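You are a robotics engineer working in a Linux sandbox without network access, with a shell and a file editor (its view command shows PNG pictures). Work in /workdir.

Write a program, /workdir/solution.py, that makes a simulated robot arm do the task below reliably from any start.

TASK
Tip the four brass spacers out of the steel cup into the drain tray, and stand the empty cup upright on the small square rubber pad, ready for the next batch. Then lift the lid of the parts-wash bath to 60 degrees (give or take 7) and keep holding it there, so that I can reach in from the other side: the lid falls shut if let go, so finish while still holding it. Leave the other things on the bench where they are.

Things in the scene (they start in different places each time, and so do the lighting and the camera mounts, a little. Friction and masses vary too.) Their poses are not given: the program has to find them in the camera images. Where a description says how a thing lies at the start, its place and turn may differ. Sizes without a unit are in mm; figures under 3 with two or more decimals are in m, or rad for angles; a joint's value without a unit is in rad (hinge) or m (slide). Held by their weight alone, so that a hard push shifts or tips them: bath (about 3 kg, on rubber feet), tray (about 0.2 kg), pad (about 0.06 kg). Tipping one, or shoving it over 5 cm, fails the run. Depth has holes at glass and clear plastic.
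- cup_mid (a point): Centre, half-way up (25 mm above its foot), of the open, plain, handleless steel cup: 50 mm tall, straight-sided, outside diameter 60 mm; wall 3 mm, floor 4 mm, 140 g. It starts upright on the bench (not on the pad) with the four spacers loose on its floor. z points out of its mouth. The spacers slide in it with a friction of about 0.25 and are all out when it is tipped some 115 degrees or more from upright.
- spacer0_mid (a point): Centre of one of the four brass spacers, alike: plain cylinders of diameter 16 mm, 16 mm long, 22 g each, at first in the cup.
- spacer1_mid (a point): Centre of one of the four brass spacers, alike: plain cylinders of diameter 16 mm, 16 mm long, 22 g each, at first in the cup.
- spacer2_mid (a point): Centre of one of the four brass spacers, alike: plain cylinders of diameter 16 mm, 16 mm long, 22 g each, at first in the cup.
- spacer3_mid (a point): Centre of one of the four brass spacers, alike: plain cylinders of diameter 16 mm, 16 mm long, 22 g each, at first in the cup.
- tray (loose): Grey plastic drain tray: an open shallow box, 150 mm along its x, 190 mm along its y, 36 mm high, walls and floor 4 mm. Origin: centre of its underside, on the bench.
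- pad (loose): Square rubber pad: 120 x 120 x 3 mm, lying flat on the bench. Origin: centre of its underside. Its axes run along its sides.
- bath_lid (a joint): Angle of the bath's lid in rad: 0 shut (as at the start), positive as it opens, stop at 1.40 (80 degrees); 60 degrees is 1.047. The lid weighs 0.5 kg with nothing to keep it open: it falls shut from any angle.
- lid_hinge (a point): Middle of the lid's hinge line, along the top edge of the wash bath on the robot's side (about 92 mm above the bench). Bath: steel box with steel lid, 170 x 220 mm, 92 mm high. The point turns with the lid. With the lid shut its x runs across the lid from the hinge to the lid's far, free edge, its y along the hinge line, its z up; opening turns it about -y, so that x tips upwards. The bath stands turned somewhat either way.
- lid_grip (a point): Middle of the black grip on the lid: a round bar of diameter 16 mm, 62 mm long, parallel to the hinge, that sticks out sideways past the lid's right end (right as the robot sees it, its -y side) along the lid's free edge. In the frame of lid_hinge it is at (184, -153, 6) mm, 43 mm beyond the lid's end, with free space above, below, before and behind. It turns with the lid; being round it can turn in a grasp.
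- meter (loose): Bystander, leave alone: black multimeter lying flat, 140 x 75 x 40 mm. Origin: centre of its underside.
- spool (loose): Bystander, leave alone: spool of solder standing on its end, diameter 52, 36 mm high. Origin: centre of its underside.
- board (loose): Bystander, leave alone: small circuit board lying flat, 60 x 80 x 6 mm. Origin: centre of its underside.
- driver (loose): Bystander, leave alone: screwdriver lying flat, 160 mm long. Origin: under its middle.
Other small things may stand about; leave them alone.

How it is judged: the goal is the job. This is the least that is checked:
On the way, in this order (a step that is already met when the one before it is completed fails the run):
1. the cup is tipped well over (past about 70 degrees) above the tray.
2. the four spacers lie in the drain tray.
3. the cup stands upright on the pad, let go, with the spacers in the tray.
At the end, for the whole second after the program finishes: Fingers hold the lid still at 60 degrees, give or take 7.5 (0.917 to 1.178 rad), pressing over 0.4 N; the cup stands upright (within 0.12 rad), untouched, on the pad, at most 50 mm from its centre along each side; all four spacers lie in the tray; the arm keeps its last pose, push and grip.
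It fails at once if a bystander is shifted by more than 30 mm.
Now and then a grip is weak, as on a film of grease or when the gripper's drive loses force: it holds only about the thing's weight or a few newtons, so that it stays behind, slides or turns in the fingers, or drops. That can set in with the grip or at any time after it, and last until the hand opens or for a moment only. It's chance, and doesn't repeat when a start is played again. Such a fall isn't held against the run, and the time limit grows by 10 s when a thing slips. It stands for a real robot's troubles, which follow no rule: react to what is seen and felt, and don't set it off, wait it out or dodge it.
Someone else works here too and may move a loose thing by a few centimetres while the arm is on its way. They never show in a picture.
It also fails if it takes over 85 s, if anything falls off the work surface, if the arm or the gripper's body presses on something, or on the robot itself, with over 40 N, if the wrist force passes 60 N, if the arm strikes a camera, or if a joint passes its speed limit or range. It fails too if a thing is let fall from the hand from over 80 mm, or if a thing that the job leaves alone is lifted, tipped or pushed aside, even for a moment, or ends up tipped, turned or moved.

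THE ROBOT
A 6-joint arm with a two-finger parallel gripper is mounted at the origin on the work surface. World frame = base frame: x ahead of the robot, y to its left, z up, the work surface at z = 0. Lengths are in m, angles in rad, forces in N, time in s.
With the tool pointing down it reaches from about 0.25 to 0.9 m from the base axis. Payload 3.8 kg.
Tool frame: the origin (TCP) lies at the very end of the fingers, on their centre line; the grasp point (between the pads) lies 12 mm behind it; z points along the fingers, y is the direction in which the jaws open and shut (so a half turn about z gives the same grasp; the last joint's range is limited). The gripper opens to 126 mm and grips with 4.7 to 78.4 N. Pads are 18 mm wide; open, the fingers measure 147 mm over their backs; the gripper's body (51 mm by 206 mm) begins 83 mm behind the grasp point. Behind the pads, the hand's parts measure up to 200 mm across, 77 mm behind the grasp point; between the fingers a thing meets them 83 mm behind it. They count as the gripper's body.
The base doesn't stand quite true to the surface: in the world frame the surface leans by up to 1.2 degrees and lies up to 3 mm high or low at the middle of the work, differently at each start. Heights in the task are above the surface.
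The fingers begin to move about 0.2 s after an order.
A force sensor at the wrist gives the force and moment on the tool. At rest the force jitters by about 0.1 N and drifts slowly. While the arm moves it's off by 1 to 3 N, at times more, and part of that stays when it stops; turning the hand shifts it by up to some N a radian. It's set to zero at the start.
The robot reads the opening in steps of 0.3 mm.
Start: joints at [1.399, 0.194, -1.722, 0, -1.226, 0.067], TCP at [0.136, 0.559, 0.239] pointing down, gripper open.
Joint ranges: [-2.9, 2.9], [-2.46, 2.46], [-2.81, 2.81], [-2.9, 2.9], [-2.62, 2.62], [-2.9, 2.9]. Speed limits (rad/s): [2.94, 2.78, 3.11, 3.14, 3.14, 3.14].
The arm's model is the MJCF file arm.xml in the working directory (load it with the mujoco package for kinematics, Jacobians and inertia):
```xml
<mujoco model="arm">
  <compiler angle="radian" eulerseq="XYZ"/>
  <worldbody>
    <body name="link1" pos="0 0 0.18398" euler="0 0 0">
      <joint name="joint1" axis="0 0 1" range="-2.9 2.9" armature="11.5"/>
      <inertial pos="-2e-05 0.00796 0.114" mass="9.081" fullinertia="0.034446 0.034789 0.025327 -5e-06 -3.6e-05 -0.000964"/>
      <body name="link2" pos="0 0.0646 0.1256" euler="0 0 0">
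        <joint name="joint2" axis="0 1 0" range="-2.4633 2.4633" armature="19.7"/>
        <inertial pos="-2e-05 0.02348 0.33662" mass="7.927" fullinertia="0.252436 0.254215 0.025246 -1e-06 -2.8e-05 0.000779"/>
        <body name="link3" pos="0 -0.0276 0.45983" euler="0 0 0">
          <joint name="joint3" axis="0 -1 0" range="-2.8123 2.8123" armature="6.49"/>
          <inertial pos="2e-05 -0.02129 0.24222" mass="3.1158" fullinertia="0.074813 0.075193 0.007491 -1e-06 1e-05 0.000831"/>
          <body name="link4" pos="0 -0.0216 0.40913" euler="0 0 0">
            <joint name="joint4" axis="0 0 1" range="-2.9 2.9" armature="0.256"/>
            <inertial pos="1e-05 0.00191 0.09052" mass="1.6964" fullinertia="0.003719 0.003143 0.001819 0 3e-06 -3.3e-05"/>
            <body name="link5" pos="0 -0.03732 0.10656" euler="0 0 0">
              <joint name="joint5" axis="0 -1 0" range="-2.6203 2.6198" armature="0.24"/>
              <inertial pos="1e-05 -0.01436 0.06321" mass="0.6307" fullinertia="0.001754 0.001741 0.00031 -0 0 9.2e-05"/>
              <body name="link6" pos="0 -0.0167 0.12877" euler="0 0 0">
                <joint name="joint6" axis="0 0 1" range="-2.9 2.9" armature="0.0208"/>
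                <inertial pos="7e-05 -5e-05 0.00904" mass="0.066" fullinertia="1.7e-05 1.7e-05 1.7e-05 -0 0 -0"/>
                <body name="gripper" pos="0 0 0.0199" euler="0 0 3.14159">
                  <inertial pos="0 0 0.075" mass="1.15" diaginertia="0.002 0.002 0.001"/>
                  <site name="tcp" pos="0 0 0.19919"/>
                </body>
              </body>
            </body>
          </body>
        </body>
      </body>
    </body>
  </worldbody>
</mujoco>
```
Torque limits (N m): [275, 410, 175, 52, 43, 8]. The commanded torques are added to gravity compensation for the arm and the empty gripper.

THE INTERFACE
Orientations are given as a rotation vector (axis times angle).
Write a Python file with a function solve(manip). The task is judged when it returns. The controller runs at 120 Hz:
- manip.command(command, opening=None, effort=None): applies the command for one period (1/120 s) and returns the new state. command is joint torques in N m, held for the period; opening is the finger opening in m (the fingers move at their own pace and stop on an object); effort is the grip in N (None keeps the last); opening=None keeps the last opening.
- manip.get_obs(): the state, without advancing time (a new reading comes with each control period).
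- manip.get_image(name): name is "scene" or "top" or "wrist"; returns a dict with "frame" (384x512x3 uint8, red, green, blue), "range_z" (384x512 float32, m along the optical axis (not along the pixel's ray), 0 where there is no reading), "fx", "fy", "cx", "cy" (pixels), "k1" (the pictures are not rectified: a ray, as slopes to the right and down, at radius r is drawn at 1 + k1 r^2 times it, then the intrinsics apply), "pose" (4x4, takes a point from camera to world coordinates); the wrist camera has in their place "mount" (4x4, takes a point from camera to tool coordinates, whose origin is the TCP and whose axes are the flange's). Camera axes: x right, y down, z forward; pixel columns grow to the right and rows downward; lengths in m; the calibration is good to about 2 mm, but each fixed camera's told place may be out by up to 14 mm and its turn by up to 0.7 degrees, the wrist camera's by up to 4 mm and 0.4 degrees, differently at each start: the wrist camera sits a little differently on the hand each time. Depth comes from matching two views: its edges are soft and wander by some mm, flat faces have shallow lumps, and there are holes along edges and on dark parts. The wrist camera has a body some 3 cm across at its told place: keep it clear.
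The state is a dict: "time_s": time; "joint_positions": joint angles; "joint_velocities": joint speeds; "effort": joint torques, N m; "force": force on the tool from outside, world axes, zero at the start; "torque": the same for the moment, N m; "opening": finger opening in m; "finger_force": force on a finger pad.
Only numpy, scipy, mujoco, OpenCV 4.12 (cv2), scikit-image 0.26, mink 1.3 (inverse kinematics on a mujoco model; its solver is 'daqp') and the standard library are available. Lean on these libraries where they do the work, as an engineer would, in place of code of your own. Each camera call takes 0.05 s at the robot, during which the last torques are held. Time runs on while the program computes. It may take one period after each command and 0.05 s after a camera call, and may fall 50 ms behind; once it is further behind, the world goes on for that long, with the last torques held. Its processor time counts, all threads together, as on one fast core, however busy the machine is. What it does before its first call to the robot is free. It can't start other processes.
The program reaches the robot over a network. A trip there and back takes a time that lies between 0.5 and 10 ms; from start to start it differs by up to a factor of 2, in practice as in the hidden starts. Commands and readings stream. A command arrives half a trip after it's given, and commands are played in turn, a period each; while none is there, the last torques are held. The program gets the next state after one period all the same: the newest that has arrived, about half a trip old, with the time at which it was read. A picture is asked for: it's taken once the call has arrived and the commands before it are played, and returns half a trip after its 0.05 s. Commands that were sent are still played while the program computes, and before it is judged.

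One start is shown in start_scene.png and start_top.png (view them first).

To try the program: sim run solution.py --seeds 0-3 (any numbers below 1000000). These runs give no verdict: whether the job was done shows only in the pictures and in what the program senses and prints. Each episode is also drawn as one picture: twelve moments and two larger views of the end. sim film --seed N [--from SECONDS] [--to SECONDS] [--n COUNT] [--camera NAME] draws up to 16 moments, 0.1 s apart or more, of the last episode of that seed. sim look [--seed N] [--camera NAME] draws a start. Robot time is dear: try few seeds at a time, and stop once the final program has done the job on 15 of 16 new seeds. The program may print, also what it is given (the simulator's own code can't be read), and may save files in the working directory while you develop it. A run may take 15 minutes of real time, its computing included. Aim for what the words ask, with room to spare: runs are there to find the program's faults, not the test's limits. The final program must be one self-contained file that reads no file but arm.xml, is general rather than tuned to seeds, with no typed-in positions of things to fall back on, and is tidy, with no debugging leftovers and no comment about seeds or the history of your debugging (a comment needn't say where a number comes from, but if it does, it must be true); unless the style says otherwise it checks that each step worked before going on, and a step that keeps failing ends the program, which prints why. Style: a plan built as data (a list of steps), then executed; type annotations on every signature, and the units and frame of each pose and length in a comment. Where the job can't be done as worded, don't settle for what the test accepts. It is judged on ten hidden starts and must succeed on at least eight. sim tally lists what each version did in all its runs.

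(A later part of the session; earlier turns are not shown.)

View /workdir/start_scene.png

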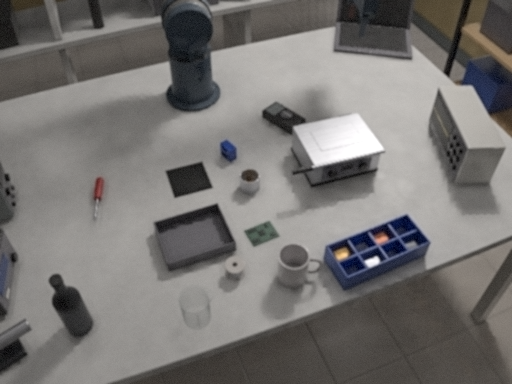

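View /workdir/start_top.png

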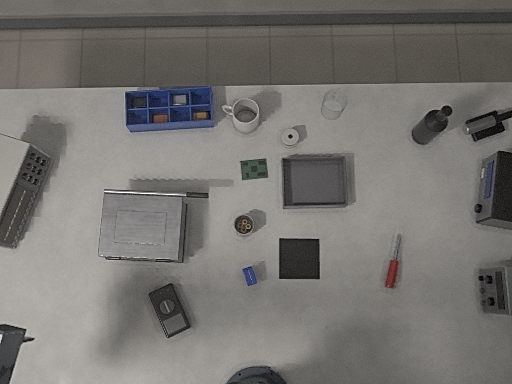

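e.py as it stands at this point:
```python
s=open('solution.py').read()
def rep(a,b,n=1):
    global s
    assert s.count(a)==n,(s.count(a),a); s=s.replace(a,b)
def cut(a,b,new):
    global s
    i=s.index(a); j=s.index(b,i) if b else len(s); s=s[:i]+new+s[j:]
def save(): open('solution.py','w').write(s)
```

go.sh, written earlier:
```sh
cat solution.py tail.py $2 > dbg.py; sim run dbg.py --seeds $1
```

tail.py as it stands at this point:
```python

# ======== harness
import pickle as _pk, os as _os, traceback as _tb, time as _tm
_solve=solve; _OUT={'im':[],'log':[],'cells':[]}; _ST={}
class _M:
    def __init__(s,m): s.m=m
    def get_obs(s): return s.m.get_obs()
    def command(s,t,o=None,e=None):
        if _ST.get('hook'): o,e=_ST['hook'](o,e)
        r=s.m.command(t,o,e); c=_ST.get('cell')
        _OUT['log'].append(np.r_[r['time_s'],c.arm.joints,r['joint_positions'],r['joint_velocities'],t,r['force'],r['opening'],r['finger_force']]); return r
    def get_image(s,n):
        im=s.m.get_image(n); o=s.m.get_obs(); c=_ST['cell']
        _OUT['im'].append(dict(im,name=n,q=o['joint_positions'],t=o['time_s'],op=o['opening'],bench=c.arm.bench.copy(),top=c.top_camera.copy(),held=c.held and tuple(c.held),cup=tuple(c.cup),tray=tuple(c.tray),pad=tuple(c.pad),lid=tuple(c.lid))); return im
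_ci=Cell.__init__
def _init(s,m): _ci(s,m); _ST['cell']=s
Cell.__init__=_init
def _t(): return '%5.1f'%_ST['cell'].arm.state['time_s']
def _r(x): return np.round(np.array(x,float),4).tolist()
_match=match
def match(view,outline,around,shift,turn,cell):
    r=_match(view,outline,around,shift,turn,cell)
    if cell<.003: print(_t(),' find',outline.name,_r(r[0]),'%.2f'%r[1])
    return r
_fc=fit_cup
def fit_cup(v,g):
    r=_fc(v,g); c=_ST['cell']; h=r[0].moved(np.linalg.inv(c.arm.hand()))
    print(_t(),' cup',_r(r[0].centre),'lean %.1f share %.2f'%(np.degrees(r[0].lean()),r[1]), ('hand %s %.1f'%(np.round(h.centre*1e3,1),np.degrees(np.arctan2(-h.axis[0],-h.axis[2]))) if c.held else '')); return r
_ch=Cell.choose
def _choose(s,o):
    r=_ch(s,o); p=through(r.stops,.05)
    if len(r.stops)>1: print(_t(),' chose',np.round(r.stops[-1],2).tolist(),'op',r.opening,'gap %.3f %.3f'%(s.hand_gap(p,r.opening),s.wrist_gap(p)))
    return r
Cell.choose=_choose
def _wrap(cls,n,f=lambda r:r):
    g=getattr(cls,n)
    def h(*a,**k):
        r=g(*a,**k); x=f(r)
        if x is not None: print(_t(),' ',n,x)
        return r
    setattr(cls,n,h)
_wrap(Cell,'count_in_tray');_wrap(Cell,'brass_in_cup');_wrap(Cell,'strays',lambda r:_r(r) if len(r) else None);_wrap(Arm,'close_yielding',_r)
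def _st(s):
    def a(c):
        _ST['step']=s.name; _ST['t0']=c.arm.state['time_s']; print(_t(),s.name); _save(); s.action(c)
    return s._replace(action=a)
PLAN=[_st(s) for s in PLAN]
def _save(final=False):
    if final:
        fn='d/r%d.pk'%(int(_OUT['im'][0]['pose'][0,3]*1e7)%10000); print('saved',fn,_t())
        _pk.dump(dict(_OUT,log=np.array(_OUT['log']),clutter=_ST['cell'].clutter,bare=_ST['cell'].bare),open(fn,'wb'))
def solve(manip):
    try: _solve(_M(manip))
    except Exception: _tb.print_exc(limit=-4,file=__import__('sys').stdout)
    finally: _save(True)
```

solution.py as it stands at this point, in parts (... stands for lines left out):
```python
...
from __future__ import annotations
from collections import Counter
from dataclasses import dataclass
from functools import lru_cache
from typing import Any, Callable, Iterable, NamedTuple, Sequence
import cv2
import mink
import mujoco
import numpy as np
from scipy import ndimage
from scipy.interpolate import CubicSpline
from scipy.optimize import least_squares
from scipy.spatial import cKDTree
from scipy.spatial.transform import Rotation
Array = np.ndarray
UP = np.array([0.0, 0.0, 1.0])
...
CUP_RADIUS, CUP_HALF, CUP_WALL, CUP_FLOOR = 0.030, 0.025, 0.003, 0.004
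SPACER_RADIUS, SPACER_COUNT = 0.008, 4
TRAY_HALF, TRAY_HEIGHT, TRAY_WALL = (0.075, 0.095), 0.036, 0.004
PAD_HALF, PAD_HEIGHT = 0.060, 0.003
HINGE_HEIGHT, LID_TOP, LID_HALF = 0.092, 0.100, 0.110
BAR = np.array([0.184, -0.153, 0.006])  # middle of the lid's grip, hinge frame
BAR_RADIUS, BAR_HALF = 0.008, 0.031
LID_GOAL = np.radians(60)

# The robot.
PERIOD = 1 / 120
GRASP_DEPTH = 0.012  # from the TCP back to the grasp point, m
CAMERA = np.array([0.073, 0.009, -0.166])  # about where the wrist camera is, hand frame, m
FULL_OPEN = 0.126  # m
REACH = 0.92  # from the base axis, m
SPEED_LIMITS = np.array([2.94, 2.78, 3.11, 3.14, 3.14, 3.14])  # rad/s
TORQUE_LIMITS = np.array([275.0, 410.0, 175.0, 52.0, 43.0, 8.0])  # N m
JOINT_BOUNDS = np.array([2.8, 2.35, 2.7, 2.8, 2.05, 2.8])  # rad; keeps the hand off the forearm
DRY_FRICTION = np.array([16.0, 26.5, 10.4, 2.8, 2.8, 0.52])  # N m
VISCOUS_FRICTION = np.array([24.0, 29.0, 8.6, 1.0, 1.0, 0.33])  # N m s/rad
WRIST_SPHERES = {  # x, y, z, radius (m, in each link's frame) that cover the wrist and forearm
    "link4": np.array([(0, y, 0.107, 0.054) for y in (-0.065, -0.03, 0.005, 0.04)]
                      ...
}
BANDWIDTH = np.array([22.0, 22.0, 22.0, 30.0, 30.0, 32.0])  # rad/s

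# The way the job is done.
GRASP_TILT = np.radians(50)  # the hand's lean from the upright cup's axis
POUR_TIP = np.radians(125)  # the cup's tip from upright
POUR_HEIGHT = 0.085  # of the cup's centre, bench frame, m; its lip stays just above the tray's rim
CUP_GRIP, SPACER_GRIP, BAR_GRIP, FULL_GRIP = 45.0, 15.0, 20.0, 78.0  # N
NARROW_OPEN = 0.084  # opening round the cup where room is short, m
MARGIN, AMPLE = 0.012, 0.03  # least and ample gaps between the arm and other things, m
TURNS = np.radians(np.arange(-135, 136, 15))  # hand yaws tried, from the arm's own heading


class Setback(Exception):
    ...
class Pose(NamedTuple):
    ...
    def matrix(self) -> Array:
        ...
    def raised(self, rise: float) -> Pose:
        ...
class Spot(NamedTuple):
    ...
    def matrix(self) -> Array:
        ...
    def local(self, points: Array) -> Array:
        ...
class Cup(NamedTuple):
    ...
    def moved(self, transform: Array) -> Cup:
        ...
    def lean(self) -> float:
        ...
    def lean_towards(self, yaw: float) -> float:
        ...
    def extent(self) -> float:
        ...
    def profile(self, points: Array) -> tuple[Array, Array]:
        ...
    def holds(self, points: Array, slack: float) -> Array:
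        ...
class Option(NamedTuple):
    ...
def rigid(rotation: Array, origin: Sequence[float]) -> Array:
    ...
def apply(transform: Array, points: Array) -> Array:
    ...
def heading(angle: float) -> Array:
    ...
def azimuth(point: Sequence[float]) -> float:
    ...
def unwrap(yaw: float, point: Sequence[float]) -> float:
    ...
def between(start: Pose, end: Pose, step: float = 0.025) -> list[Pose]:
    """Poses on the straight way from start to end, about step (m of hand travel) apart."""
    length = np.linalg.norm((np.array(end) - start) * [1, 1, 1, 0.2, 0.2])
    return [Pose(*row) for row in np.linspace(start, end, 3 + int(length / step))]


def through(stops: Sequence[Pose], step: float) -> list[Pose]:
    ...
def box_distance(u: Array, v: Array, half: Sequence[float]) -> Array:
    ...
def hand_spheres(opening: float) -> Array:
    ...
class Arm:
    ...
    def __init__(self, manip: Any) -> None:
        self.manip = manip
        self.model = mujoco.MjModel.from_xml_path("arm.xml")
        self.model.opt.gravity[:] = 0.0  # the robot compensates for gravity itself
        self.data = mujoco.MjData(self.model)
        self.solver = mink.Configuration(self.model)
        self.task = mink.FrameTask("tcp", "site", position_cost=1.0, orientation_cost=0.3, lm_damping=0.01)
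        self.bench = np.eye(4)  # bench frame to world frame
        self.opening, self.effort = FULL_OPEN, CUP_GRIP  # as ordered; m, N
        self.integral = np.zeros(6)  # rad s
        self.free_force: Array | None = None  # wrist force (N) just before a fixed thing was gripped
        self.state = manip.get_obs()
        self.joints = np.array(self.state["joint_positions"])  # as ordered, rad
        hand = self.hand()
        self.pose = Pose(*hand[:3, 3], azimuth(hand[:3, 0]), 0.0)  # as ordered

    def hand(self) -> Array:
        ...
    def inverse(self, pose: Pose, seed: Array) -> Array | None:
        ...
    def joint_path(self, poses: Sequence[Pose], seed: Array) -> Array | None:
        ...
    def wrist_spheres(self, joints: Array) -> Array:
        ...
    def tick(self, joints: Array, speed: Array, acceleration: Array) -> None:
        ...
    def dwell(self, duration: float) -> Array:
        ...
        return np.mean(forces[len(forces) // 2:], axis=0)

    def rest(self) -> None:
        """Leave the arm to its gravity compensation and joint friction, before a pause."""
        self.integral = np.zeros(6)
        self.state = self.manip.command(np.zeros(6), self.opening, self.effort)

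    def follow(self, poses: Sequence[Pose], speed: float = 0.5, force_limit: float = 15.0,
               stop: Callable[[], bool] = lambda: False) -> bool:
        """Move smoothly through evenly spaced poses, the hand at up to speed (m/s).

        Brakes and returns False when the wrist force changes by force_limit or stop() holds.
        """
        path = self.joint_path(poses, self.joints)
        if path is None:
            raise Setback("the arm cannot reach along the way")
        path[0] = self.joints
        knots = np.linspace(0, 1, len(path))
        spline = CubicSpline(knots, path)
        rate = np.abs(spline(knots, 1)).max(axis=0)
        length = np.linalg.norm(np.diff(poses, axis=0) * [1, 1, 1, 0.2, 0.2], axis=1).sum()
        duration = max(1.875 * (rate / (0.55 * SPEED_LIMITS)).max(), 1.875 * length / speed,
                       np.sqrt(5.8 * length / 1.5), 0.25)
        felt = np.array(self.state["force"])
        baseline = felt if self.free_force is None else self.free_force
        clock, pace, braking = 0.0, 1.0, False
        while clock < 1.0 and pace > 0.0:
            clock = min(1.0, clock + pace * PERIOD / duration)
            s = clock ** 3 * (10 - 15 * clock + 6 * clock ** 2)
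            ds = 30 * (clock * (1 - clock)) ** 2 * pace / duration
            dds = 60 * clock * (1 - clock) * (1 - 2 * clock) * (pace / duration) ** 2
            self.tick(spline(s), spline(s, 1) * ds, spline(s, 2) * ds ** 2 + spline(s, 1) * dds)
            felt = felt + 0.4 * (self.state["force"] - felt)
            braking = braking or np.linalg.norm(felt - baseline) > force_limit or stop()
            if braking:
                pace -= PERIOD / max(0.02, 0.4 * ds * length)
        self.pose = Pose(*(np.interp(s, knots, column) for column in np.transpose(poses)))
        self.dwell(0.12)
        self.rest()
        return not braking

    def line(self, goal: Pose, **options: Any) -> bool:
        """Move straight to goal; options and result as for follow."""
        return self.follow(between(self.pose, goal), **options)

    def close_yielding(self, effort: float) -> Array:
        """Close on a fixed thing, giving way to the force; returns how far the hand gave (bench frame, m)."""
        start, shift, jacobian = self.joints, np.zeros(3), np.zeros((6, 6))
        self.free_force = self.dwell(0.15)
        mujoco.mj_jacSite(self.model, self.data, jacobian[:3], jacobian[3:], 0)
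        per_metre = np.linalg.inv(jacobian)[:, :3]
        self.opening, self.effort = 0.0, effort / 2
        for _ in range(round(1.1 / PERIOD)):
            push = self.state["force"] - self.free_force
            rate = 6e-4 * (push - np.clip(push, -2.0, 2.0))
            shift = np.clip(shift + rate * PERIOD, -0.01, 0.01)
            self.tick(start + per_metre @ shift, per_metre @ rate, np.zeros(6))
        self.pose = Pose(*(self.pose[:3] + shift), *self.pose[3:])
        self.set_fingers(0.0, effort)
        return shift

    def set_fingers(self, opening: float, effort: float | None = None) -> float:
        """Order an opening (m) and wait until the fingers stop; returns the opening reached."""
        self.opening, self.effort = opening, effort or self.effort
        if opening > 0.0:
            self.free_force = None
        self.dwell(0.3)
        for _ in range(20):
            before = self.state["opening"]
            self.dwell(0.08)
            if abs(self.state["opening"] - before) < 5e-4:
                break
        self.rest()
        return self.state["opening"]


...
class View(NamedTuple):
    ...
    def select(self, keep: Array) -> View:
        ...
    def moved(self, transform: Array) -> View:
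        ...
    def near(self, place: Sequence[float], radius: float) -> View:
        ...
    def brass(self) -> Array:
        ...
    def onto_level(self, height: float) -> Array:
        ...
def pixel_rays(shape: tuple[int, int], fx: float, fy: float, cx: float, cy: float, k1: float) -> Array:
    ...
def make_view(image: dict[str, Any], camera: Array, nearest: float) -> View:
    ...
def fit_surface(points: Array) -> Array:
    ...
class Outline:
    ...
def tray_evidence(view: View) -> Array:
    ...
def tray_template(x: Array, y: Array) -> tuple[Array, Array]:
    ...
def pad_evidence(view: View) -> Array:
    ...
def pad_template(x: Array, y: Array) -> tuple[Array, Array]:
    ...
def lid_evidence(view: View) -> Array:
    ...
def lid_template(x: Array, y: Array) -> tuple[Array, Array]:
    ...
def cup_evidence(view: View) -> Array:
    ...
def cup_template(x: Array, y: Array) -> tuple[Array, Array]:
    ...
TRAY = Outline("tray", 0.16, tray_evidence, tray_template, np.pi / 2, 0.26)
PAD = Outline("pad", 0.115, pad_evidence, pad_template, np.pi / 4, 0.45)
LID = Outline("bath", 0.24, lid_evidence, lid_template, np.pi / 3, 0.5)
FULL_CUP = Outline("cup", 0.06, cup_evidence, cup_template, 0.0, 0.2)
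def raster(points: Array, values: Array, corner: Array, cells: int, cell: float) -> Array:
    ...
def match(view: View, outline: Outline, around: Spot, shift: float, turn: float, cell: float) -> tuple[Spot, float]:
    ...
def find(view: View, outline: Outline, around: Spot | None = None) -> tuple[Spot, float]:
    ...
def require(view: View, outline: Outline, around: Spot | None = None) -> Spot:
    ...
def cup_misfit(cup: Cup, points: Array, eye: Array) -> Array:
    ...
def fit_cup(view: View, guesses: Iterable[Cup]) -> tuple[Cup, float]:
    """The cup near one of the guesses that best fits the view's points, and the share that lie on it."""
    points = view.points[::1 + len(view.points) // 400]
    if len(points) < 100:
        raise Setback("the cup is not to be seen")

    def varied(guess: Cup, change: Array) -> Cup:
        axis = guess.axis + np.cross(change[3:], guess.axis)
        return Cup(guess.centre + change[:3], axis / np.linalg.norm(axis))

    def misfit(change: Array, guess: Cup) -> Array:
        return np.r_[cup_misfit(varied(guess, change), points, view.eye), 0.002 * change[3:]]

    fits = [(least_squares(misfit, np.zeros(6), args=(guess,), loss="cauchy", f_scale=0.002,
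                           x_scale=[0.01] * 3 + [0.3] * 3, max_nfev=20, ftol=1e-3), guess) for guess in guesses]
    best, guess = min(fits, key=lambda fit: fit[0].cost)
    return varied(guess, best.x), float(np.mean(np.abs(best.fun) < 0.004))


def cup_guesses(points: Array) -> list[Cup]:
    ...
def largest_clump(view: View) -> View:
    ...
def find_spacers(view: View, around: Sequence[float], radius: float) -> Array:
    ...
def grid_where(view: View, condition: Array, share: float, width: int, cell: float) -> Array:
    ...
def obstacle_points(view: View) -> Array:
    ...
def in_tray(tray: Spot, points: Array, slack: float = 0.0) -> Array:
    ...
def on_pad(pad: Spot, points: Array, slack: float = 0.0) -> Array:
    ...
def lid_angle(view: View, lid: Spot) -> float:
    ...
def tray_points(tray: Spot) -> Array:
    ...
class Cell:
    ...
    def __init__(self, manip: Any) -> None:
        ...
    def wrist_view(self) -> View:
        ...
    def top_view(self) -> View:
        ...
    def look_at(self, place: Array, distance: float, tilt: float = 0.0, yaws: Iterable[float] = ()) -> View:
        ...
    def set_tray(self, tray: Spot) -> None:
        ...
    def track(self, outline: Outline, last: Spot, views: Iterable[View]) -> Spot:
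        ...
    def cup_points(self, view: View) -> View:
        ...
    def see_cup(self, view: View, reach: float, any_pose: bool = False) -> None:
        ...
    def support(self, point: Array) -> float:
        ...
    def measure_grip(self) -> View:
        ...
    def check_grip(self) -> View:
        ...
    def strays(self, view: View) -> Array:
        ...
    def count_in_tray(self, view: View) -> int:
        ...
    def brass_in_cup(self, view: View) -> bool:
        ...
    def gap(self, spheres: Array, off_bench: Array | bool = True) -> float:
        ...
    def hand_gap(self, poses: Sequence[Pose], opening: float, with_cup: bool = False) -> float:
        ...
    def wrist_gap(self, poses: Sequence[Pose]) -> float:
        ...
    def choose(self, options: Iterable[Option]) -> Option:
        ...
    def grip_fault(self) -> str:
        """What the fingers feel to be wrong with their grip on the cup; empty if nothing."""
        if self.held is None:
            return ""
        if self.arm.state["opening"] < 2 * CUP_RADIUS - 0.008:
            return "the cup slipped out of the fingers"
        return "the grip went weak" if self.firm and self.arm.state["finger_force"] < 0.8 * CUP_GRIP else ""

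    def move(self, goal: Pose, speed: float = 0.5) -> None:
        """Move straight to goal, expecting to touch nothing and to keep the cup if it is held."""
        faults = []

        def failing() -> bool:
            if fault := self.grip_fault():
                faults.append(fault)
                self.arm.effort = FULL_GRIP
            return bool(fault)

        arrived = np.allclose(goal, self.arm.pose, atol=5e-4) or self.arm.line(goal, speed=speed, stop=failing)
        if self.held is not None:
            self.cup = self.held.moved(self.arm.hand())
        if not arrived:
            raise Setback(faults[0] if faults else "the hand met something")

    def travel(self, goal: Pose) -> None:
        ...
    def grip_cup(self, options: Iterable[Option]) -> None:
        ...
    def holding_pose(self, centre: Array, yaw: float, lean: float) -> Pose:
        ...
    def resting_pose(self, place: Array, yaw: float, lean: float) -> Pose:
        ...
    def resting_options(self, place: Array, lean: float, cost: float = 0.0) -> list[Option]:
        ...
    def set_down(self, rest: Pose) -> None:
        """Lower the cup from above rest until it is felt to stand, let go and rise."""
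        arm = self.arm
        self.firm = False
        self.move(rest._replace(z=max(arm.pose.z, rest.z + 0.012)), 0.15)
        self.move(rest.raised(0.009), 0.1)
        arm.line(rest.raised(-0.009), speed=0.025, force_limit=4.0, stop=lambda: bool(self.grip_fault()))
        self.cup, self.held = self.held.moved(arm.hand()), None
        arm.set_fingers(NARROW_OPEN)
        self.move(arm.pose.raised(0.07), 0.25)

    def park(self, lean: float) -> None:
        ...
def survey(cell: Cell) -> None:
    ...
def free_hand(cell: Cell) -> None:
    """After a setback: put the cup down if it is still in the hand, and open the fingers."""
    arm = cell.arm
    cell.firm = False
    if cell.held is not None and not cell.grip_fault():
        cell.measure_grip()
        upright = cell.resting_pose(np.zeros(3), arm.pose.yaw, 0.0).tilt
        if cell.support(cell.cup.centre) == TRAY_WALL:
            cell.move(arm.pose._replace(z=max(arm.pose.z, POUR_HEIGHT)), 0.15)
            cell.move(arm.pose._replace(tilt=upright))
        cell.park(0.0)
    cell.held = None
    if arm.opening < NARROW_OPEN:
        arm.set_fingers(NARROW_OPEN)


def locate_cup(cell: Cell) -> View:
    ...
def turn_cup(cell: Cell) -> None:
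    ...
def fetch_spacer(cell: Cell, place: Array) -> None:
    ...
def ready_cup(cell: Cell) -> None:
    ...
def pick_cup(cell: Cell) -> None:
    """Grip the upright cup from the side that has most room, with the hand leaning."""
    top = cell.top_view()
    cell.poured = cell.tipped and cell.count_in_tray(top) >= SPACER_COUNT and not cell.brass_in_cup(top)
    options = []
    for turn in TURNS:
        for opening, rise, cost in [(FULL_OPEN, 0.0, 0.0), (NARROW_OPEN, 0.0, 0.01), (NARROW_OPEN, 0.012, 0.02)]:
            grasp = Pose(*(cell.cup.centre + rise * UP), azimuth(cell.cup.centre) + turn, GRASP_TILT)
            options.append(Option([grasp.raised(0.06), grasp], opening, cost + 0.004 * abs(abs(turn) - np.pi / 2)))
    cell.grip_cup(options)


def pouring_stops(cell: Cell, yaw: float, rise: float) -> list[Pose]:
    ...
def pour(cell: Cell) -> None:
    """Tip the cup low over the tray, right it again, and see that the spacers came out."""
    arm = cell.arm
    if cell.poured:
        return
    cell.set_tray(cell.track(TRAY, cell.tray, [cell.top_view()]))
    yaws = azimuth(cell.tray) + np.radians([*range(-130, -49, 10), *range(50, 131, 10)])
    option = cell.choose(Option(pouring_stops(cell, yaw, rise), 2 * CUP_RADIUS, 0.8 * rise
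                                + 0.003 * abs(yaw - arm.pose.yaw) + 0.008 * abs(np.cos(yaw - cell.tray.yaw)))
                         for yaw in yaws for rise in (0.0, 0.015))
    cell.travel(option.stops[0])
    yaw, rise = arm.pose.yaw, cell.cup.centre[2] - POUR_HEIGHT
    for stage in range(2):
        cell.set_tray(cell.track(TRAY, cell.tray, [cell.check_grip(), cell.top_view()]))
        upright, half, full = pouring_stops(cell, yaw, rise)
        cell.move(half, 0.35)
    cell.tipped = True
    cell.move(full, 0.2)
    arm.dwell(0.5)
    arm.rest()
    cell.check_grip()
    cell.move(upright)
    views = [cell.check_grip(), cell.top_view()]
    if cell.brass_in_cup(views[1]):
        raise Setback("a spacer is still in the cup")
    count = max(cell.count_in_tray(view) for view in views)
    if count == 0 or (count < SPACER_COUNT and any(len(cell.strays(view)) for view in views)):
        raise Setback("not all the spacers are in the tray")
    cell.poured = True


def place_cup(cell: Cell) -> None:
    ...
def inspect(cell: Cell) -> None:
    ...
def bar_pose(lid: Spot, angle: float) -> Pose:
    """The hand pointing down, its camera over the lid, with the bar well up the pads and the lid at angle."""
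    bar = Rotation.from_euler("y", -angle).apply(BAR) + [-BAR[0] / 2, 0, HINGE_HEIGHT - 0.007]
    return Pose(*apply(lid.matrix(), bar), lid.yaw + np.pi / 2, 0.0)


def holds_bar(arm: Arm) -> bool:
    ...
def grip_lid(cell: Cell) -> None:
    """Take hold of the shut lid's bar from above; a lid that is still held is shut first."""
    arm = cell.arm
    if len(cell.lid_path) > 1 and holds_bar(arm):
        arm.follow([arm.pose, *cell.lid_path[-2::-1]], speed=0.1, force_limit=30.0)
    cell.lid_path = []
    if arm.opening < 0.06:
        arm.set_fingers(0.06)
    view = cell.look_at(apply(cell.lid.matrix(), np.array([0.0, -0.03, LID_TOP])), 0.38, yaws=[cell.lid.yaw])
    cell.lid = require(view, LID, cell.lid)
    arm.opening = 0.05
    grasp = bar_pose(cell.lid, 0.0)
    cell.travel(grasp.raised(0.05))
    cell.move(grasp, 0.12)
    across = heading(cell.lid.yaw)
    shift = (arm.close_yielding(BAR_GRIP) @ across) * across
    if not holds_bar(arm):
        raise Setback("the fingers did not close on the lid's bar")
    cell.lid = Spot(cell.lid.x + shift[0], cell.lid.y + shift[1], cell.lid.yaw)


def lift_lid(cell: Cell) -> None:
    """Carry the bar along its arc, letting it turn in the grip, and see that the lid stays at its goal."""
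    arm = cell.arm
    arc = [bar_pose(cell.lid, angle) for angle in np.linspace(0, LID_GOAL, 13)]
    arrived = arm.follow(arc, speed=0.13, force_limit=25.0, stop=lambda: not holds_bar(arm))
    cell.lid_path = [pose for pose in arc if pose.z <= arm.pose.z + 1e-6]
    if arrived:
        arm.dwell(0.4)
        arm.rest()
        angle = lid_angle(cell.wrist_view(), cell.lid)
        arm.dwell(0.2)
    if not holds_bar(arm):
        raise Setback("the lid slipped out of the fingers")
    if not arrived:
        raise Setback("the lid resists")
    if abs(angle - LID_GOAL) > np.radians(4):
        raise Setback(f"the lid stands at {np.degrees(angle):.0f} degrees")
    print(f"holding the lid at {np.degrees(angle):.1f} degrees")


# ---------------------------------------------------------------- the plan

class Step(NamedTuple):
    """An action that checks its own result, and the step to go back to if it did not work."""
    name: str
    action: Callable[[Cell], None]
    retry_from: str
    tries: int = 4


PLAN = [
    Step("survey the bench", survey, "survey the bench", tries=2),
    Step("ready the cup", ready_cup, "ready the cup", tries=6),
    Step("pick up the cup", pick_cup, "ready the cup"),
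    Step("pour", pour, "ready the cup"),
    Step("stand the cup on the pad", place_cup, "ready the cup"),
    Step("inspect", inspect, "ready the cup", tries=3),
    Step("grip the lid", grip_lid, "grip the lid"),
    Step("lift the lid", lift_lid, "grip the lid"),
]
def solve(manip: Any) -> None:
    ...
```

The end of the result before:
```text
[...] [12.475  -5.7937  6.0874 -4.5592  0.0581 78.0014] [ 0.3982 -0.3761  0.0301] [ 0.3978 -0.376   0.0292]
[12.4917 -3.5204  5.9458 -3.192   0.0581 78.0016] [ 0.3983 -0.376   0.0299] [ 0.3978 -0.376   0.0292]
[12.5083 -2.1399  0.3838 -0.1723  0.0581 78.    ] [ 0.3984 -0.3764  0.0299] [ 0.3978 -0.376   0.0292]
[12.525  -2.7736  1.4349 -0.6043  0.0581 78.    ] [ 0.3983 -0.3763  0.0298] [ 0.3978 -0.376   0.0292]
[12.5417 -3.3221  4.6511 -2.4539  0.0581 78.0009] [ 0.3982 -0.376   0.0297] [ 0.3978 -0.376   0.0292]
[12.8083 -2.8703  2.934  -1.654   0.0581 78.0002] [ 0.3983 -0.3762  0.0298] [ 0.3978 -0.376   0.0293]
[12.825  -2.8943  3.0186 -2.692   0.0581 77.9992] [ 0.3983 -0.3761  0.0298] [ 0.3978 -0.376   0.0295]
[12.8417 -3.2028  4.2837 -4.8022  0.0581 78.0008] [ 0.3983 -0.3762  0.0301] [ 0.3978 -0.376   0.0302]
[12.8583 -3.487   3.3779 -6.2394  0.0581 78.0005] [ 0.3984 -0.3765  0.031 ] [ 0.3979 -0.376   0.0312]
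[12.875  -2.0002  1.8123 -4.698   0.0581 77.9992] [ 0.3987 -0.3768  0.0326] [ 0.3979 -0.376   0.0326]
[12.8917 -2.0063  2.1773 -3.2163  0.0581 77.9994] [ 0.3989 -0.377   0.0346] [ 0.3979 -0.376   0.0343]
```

```bash
cd /workdir; python - <<'E'
from e import *
cut("    def tick","    def dwell",'''    def give_way(self) -> tuple[Array, Array]:
        """Joint offsets (rad) and speeds (rad/s) by which the hand yields while it grips a fixed thing."""
        if self.free_force is None:
            return np.zeros(6), np.zeros(6)
        push = self.state["force"] - self.free_force
        rate = 7e-4 * (push - np.clip(push, -3.0, 3.0))
        self.given = np.clip(self.given + rate * PERIOD, -0.02, 0.02)
        jacobian = np.zeros((6, 6))
        mujoco.mj_jacSite(self.model, self.data, jacobian[:3], jacobian[3:], 0)
        per_metre = np.linalg.inv(jacobian)[:, :3]
        return per_metre @ self.given, per_metre @ rate

    def tick(self, joints: Array, speed: Array, acceleration: Array) -> None:
        """One period of computed-torque control, with the joints' friction fed forward."""
        data = self.data
        offset, drift = self.give_way()
        speed = speed + drift
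        data.qpos[:], data.qvel[:] = self.state["joint_positions"], speed
        error = joints + offset - data.qpos
        self.integral = np.clip(self.integral + error * PERIOD, -2e-3, 2e-3)
        data.qacc[:] = (acceleration + BANDWIDTH ** 2 * (error + 4.0 * self.integral)
                        + 1.4 * BANDWIDTH * (speed - self.state["joint_velocities"]))
        mujoco.mj_inverse(self.model, data)
        torque = (data.qfrc_inverse + VISCOUS_FRICTION * speed
                  + 0.9 * DRY_FRICTION * np.tanh((speed + 2.0 * error) / 0.01))
        self.joints = joints
        self.state = self.manip.command(np.clip(torque, -0.8 * TORQUE_LIMITS, 0.8 * TORQUE_LIMITS),
                                        self.opening, self.effort)

''')
rep("just before a fixed thing was gripped\n","just before a fixed thing was gripped\n        self.given = np.zeros(3)  # how far the hand has yielded to that thing, world frame, m\n")
cut("    def follow","    def line",'''    def follow(self, poses: Sequence[Pose], speed: float = 0.6, force_limit: float = 15.0,
               stop: Callable[[], bool] = lambda: False) -> bool:
        """Move smoothly through close poses, the hand at up to speed (m/s).

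        Brakes and returns False when the wrist force grows by force_limit (N) or stop() holds.
        """
        path = self.joint_path(poses, self.joints)
        if path is None:
            raise Setback("the arm cannot reach along the way")
        path[0] = self.joints
        lengths = np.linalg.norm(np.diff(poses, axis=0) * HAND_TRAVEL, axis=1)
        turns = np.abs(np.diff(path, axis=0) / (0.65 * SPEED_LIMITS)).max(axis=1)
        times = np.r_[0.0, np.cumsum(np.maximum(lengths / speed, turns) + 1e-6)]  # at top speed
        knots = times / times[-1]
        spline = CubicSpline(knots, path)
        duration = max(1.875 * times[-1], np.sqrt(5.8 * lengths.sum() / 1.5), 0.25)
        felt = np.array(self.state["force"])
        baseline = felt if self.free_force is None else self.free_force
        clock, pace, braking = 0.0, 1.0, 0.0
        while clock < 1.0 and pace > 0.0:
            clock = min(1.0, clock + pace * PERIOD / duration)
            s = clock ** 3 * (10 - 15 * clock + 6 * clock ** 2)
            rate = 30 * (clock * (1 - clock)) ** 2 / duration
            ds = rate * pace
            dds = 60 * clock * (1 - clock) * (1 - 2 * clock) * (pace / duration) ** 2 - rate * braking
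            self.tick(spline(s), spline(s, 1) * ds, spline(s, 2) * ds ** 2 + spline(s, 1) * dds)
            felt = felt + 0.4 * (self.state["force"] - felt)
            touched = (np.linalg.norm(felt - baseline) > force_limit
                       and (felt - baseline) @ (felt + baseline) > -force_limit ** 2)
            if not braking and (touched or stop()):
                braking = 1 / max(0.02 if touched else 0.08, 0.5 * ds * lengths.sum())
            pace -= braking * PERIOD
        self.pose = Pose(*(np.interp(s, knots, column) for column in np.transpose(poses)))
        self.dwell(0.1)
        self.rest()
        return not braking

''')
cut("    def close_yielding","    def set_fingers",'''    def grip_fixed(self, effort: float) -> None:
        """Close on a fixed thing; the hand yields to the wrist force from now until release_fixed."""
        self.free_force = self.dwell(0.15)
        self.set_fingers(0.0, effort)
        self.dwell(0.3)
        self.rest()

    def release_fixed(self, opening: float) -> None:
        """Open the fingers to opening (m) and stop yielding, where the hand now is."""
        self.set_fingers(opening)
        self.joints = self.joints + self.give_way()[0]
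        self.pose = Pose(*(self.pose[:3] + self.given), *self.pose[3:])
        self.free_force, self.given = None, np.zeros(3)

''')
rep("        if opening > 0.0:\n            self.free_force = None\n","")
rep("(np.array(end) - start) * [1, 1, 1, 0.2, 0.2]","(np.array(end) - start) * HAND_TRAVEL")
rep("SPEED_LIMITS = ","HAND_TRAVEL = np.array([1.0, 1.0, 1.0, 0.2, 0.2])  # m moved by the hand per unit of each Pose field\nSPEED_LIMITS = ")
rep("45.0, 15.0, 20.0, 78.0","45.0, 15.0, 12.0, 78.0")
rep("def move(self, goal: Pose, speed: float = 0.5)","def move(self, goal: Pose, speed: float = 0.6)")
cut("    if arm.opening < 0.06:","def lift_lid",'''    if arm.free_force is not None:
        arm.release_fixed(0.05)
    view = cell.look_at(apply(cell.lid.matrix(), np.array([0.0, -0.04, LID_TOP])), 0.42,
                        yaws=[cell.lid.yaw + np.pi / 2])
    cell.lid = require(view, LID, cell.lid)
    arm.opening = 0.05
    grasp = bar_pose(cell.lid, 0.0)
    cell.travel(grasp.raised(0.04))
    cell.move(grasp, 0.12)
    arm.grip_fixed(BAR_GRIP)
    if not holds_bar(arm):
        raise Setback("the fingers did not close on the lid's bar")


''')
rep("        arm.follow([arm.pose, *cell.lid_path[-2::-1]]","        arm.follow(cell.lid_path[::-1]")
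rep("[pose for pose in arc if pose.z <= arm.pose.z + 1e-6]","[pose for pose in arc if pose.z < arm.pose.z - 0.003] + [arm.pose]")
rep("lid.yaw + np.pi / 2, 0.0)","lid.yaw + np.pi / 2, 0.0)")
rep("    return varied(guess, best.x), float(np.mean(np.abs(best.fun) < 0.004))",'''    cup, on_cup = varied(guess, best.x), best.fun[:len(points)] < 0.004
    if on_cup.sum() > 50:
        foot, rim = np.percentile(cup.profile(points[on_cup])[1], [1, 99])
        if rim - foot > 1.6 * CUP_HALF:  # a wall seen end to end fixes the centre along the axis
            cup = Cup(cup.centre + cup.axis * (foot + rim) / 2, cup.axis)
    return cup, float(on_cup.mean())''')
cut("        upright = cell.resting_pose","    cell.held = None\n    if arm",'''        floor = cell.support(cell.cup.centre)
        if cell.cup.lean() < 0.3 and cell.cup.centre[2] - cell.cup.extent() < floor + 0.012:
            cell.set_down(arm.pose.raised(floor + cell.cup.extent() - cell.cup.centre[2]))
        else:
            if floor == TRAY_WALL:
                cell.move(arm.pose._replace(z=max(arm.pose.z, POUR_HEIGHT)), 0.15)
                cell.move(arm.pose._replace(tilt=cell.resting_pose(np.zeros(3), arm.pose.yaw, 0.0).tilt))
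            cell.park(0.0)
''')
rep('''        self.move(rest._replace(z=max(arm.pose.z, rest.z + 0.012)), 0.15)
        self.move(rest.raised(0.009), 0.1)
        arm.line(rest.raised(-0.009), speed=0.025''','''        self.move(rest._replace(z=arm.pose.z), 0.15)
        self.move(rest._replace(z=min(arm.pose.z, rest.z + 0.008)), 0.1)
        arm.line(rest.raised(-0.008), speed=0.025''')
rep("cost + 0.004 * abs(abs(turn) - np.pi / 2)))","cost + 0.004 * abs(abs(turn) - np.pi / 2)\n                                  + 0.002 * abs(grasp.yaw - cell.arm.pose.yaw)))")
rep('''    count = max(cell.count_in_tray(view) for view in views)
    if count == 0 or (count < SPACER_COUNT and any(len(cell.strays(view)) for view in views)):''','''    counts = [cell.count_in_tray(view) for view in views]
    if not any(counts) or (counts[1] < SPACER_COUNT and any(len(cell.strays(view)) for view in views)):''')
save()
E
sed -i "s/;_wrap(Arm,'close_yielding',_r)//" tail.py
cat >> tail.py <<'E'
_la=lid_angle
def lid_angle(v,l):
    a=_ST['cell'].arm; print(_t(),'given',_r(a.given),'F',_r(a.state['force']-a.free_force)); return _la(v,l)
_match2=match
def match(view,outline,*a):
    return _match(view,outline,*a) if _ST['step']!='survey the bench' and outline.name!='bath' and not _ST.get('v') else _match2(view,outline,*a)
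E
rm d/r*; sh go.sh 1-2,5-6 || true
```

```text
seed 1: ran (37.83 s, 2.19 s of it while the program computed)
  peaks (forces smoothed over 0.04 s; joint_speed as a share of its limit): {'wrist_N': 15.72, 'joint_speed': 0.65}
  printed:
      0.0 survey the bench
      0.0  find bath [0.456, 0.368, 0.6465] 0.75
      0.0  find tray [0.58, -0.252, 0.0] 0.50
      0.0  find pad [0.536, 0.08, 0.0] 0.97
      0.0  find cup [0.41, -0.37, 0.0] 0.64
      4.0  find bath [0.434, 0.362, 0.6699] 0.74
      4.0  find tray [0.556, -0.258, -0.04] 0.80
      4.0 ready the cup
      5.3  cup [0.3851, -0.379, 0.0401] lean 1.8 share 0.99 
      5.3 pick up the cup
      5.3  chose [0.39, -0.38, 0.03, 0.53, 0.87] op 0.126 gap 0.027 0.030
      7.1  cup [0.3851, -0.379, 0.0277] lean 0.7 share 1.00 
      8.3  cup [0.3851, -0.3792, 0.0255] lean 0.3 share 1.00 
      9.6  cup [0.3846, -0.377, 0.0506] lean 0.4 share 1.00 hand [ 0.1 -3.2 -0.7] 49.7
      9.6 pour
      9.6  chose [0.56, -0.24, 0.08, 1.49, -1.31] op 0.06 gap 0.030 0.030
     12.0  cup [0.5547, -0.2351, 0.0847] lean 0.0 share 1.00 hand [-0.1 -3.1 -0.8] 49.5
     13.7  cup [0.5571, -0.2456, 0.0846] lean 65.1 share 1.00 hand [-0.3 -3.2 -0.8] 49.6
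     16.9  cup [0.5568, -0.2354, 0.0846] lean 124.8 share 1.00 hand [-0.2 -3.2 -0.7] 49.4
     19.0  cup [0.5569, -0.2358, 0.0846] lean 0.3 share 1.00 hand [-0.2 -3.2 -0.9] 49.3
     19.0   brass_in_cup False
     19.0   count_in_tray 3
     19.0   count_in_tray 4
     19.0 stand the cup on the pad
     19.0  chose [0.51, 0.07, 0.03, 1.45, 0.86] op 0.084 gap 0.015 0.030
     21.4  cup [0.5099, 0.0744, 0.0625] lean 0.6 share 1.00 hand [-0.  -3.4 -0.7] 49.7
     24.5 inspect
     25.8  cup [0.5118, 0.0729, 0.0316] lean 1.5 share 1.00 
     27.7   count_in_tray 4
     27.7 grip the lid
     30.0  find bath [0.442, 0.352, 0.6699] 0.67
     33.0 lift the lid
     36.3 given [0.005, 0.0032, 0.0034] F [2.6133, 0.3696, -0.2904]
    holding the lid at 58.4 degrees
    done at 36.5 s
    saved d/r7825.pk  36.5
seed 2: ran (37.37 s, 2.16 s of it while the program computed)
  peaks (forces smoothed over 0.04 s; joint_speed as a share of its limit): {'wrist_N': 17.18, 'joint_speed': 0.65}; upsets: ['tray was moved 19 mm at 8.1 s']
  printed:
      0.0 survey the bench
      0.0  find bath [0.484, 0.234, -0.4221] 0.78
      0.0  find tray [0.644, -0.18, -0.1122] 0.56
      0.0  find pad [0.436, -0.358, 0.0] 0.96
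      0.0  find cup [0.502, -0.048, 0.0] 0.58
      3.9  find bath [0.48, 0.256, -0.4221] 0.73
      3.9  find tray [0.636, -0.156, -0.1522] 0.77
      3.9 ready the cup
      5.2  cup [0.5001, -0.0165, 0.0362] lean 1.4 share 0.97 
      5.2 pick up the cup
      5.2  chose [0.5, -0.02, 0.03, -1.34, 0.87] op 0.126 gap 0.014 0.030
      7.3  cup [0.5022, -0.0126, 0.0315] lean 0.5 share 1.00 
      8.9  cup [0.5025, -0.0124, 0.0307] lean 0.4 share 1.00 
     10.1  cup [0.5029, -0.0121, 0.053] lean 0.3 share 1.00 hand [-2.5  0.2 -1.6] 49.7
     10.1 pour
     10.1  chose [0.63, -0.18, 0.09, -1.82, -1.31] op 0.06 gap 0.030 0.030
     12.4  cup [0.6336, -0.1813, 0.084] lean 0.0 share 1.00 hand [-2.3  0.2 -1.5] 49.6
     14.0  cup [0.6532, -0.1717, 0.0846] lean 65.1 share 1.00 hand [-2.4  0.1 -1.5] 49.7
     17.2  cup [0.6504, -0.1854, 0.0839] lean 124.5 share 1.00 hand [-2.7  0.2 -1.7] 49.3
     19.1  cup [0.651, -0.1853, 0.0846] lean 0.7 share 1.00 hand [-2.5  0.  -1.7] 49.2
     19.1   brass_in_cup False
     19.1   count_in_tray 3
     19.1   count_in_tray 5
     19.1 stand the cup on the pad
     19.1  chose [0.43, -0.34, 0.03, -0.4, 0.86] op 0.084 gap 0.025 0.030
     21.7  cup [0.4312, -0.3369, 0.0631] lean 0.5 share 1.00 hand [-2.3  0.2 -1.6] 49.4
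     24.6 inspect
     26.0  cup [0.4351, -0.3354, 0.031] lean 0.5 share 1.00 
     27.7   count_in_tray 4
     27.7 grip the lid
     29.5  find bath [0.482, 0.246, -0.4488] 0.66
     32.5 lift the lid
     35.9 given [0.0041, -0.0054, 0.0029] F [3.082, -1.6892, 0.7544]
    holding the lid at 57.9 degrees
    done at 36.1 s
    saved d/r6563.pk  36.1
seed 5: ran (51.05 s, 2.96 s of it while the program computed)
  peaks (forces smoothed over 0.04 s; joint_speed as a share of its limit): {'wrist_N': 14.26, 'joint_speed': 0.66}
  printed:
      0.0 survey the bench
      0.0  find bath [0.524, 0.384, 0.2725] 0.72
      0.0  find tray [0.548, -0.352, -0.1522] 0.63
      0.0  find pad [0.314, -0.334, 0.08] 0.94
      0.0  find cup [0.516, -0.026, 0.0] 0.56
      4.5  find bath [0.522, 0.41, 0.2959] 0.72
      4.5  find tray [0.55, -0.322, -0.1522] 0.77
      4.5 ready the cup
      6.0  cup [0.5199, -0.0067, 0.0373] lean 1.1 share 0.99 
      6.0 pick up the cup
      6.0  chose [0.52, -0.01, 0.03, 0.77, 0.87] op 0.126 gap 0.023 0.030
      8.0  cup [0.5189, -0.0066, 0.0261] lean 0.5 share 1.00 
      9.1  cup [0.5185, -0.0062, 0.026] lean 0.2 share 1.00 
     10.4  cup [0.5199, -0.0067, 0.0497] lean 0.6 share 1.00 hand [ 0.6  0.4 -0.4] 50.1
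     10.4 pour
     10.4  chose [0.55, -0.31, 0.08, 1.21, -1.31] op 0.06 gap 0.030 0.030
     12.8  cup [0.5538, -0.3045, 0.0842] lean 0.2 share 1.00 hand [ 0.6  0.4 -0.5] 50.1
     14.4  cup [0.5566, -0.3094, 0.0843] lean 64.9 share 1.00 hand [ 0.3  0.5 -0.5] 49.9
     17.6  cup [0.5602, -0.2957, 0.0843] lean 125.2 share 1.00 hand [ 0.4  0.4 -0.9] 50.2
     19.7  cup [0.5605, -0.2953, 0.0845] lean 0.6 share 1.00 hand [ 0.5  0.3 -1. ] 50.1
     19.7   brass_in_cup False
     19.7   count_in_tray 8
     19.7   count_in_tray 3
     19.7   strays [[0.464, -0.326, 0.012]]
    19.7 s, pour: not all the spacers are in the tray
     19.7 ready the cup
     19.9  cup [0.5605, -0.2954, 0.0845] lean 0.9 share 1.00 hand [ 0.5  0.4 -1. ] 50.0
     20.6  chose [0.53, -0.16, 0.02, 1.29, 0.87] op 0.084 gap 0.029 0.030
     22.6  cup [0.5277, -0.1542, 0.0597] lean 0.7 share 1.00 hand [ 0.6  0.5 -0.9] 50.2
     26.9  cup [0.5292, -0.1526, 0.0253] lean 1.5 share 1.00 
     26.9 pick up the cup
     26.9   count_in_tray 5
     26.9   brass_in_cup False
     26.9  chose [0.53, -0.15, 0.03, 1.29, 0.87] op 0.126 gap 0.030 0.030
     28.9  cup [0.528, -0.1542, 0.0289] lean 0.6 share 1.00 
     30.5  cup [0.5276, -0.1543, 0.0351] lean 0.7 share 1.00 
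     31.7  cup [0.5285, -0.1545, 0.0502] lean 0.3 share 1.00 hand [0.1 0.4 0. ] 50.3
     31.7 pour
     31.7 stand the cup on the pad
     31.7  chose [0.31, -0.31, 0.03, -0.78, 0.88] op 0.084 gap 0.030 0.030
     34.4  cup [0.3115, -0.3079, 0.0629] lean 0.7 share 1.00 hand [-0.   0.5  0.1] 50.1
     37.5 inspect
     38.9  cup [0.3167, -0.3147, 0.031] lean 0.5 share 1.00 
     40.4   count_in_tray 4
     40.4 grip the lid
     43.2  find bath [0.522, 0.408, 0.2692] 0.65
     46.2 lift the lid
     49.5 given [0.0067, 0.0001, 0.0025] F [3.4321, 4.0144, 2.967]
    holding the lid at 57.7 degrees
    done at 49.7 s
    saved d/r2639.pk  49.7
seed 6: ran (39.88 s, 4.25 s of it while the program computed)
  peaks (forces smoothed over 0.04 s; joint_speed as a share of its limit): {'wrist_N': 3.22, 'joint_speed': 0.65}
  printed:
      0.0 survey the bench
      0.0  find bath [0.62, 0.302, -0.3473] 0.70
      0.0  find tray [0.662, -0.268, -0.04] 0.47
      0.0  find pad [0.452, -0.138, 0.08] 0.94
      0.0  find cup [0.81, -0.022, 0.0] 0.50
      4.5  find bath [0.604, 0.296, -0.3473] 0.73
      4.5  find tray [0.642, -0.266, -0.04] 0.79
      4.5 ready the cup
      5.9  cup [0.8369, -0.1216, 0.0855] lean 38.5 share 0.64 
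    5.9 s, ready the cup: the cup is not where it was expected
      5.9 ready the cup
      6.8  cup [0.8357, -0.1216, 0.0844] lean 34.8 share 0.66 
    6.8 s, ready the cup: there is no room for the hand
      6.8 ready the cup
      8.3  cup [0.7775, -0.03, 0.0115] lean 179.7 share 1.00 
      8.3  chose [0.78, -0.03, 0.03, -1.35, -0.7] op 0.078 gap 0.025 0.030
     12.4  cup [0.7796, -0.0306, 0.01] lean 179.6 share 1.00 
     13.9  cup [0.7881, -0.028, 0.0098] lean 179.2 share 1.00 
    14.8 s, ready the cup: the fingers did not close on the cup
     14.8 ready the cup
     17.8  cup [0.7831, -0.0205, 0.011] lean 179.5 share 1.00 
     17.8  chose [0.78, -0.02, 0.03, -1.86, -0.87] op 0.078 gap 0.026 0.030
     20.6  cup [0.7897, -0.0319, 0.0098] lean 179.7 share 1.00 
     22.1  cup [0.7847, -0.0282, 0.0095] lean 179.3 share 1.00 
    23.0 s, ready the cup: the fingers did not close on the cup
     23.0 ready the cup
     25.9  cup [0.7868, -0.0188, 0.011] lean 179.9 share 0.99 
     25.9  chose [0.79, -0.02, 0.03, -1.86, -0.87] op 0.078 gap 0.026 0.030
     28.4  cup [0.7821, -0.0316, 0.0097] lean 179.5 share 1.00 
     29.9  cup [0.7836, -0.0288, 0.0096] lean 179.5 share 1.00 
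    30.8 s, ready the cup: the fingers did not close on the cup
     30.8 ready the cup
     33.8  cup [0.7863, -0.0182, 0.011] lean 179.7 share 1.00 
     33.8  chose [0.79, -0.02, 0.03, -1.86, -0.87] op 0.078 gap 0.026 0.030
     36.1  cup [0.7902, -0.027, 0.0097] lean 179.6 share 1.00 
     37.7  cup [0.7837, -0.0275, 0.0094] lean 179.2 share 1.00 
    38.6 s, ready the cup: the fingers did not close on the cup
    giving up: 'ready the cup' failed 6 times
    saved d/r9850.pk  38.6
seed 1 drawn, picture: /workdir/pics/film_14_1.png
seed 2 drawn, picture: /workdir/pics/film_14_2.png
seed 5 drawn, picture: /workdir/pics/film_14_5.png
seed 6 drawn, picture: /workdir/pics/film_14_6.png
4 run
```

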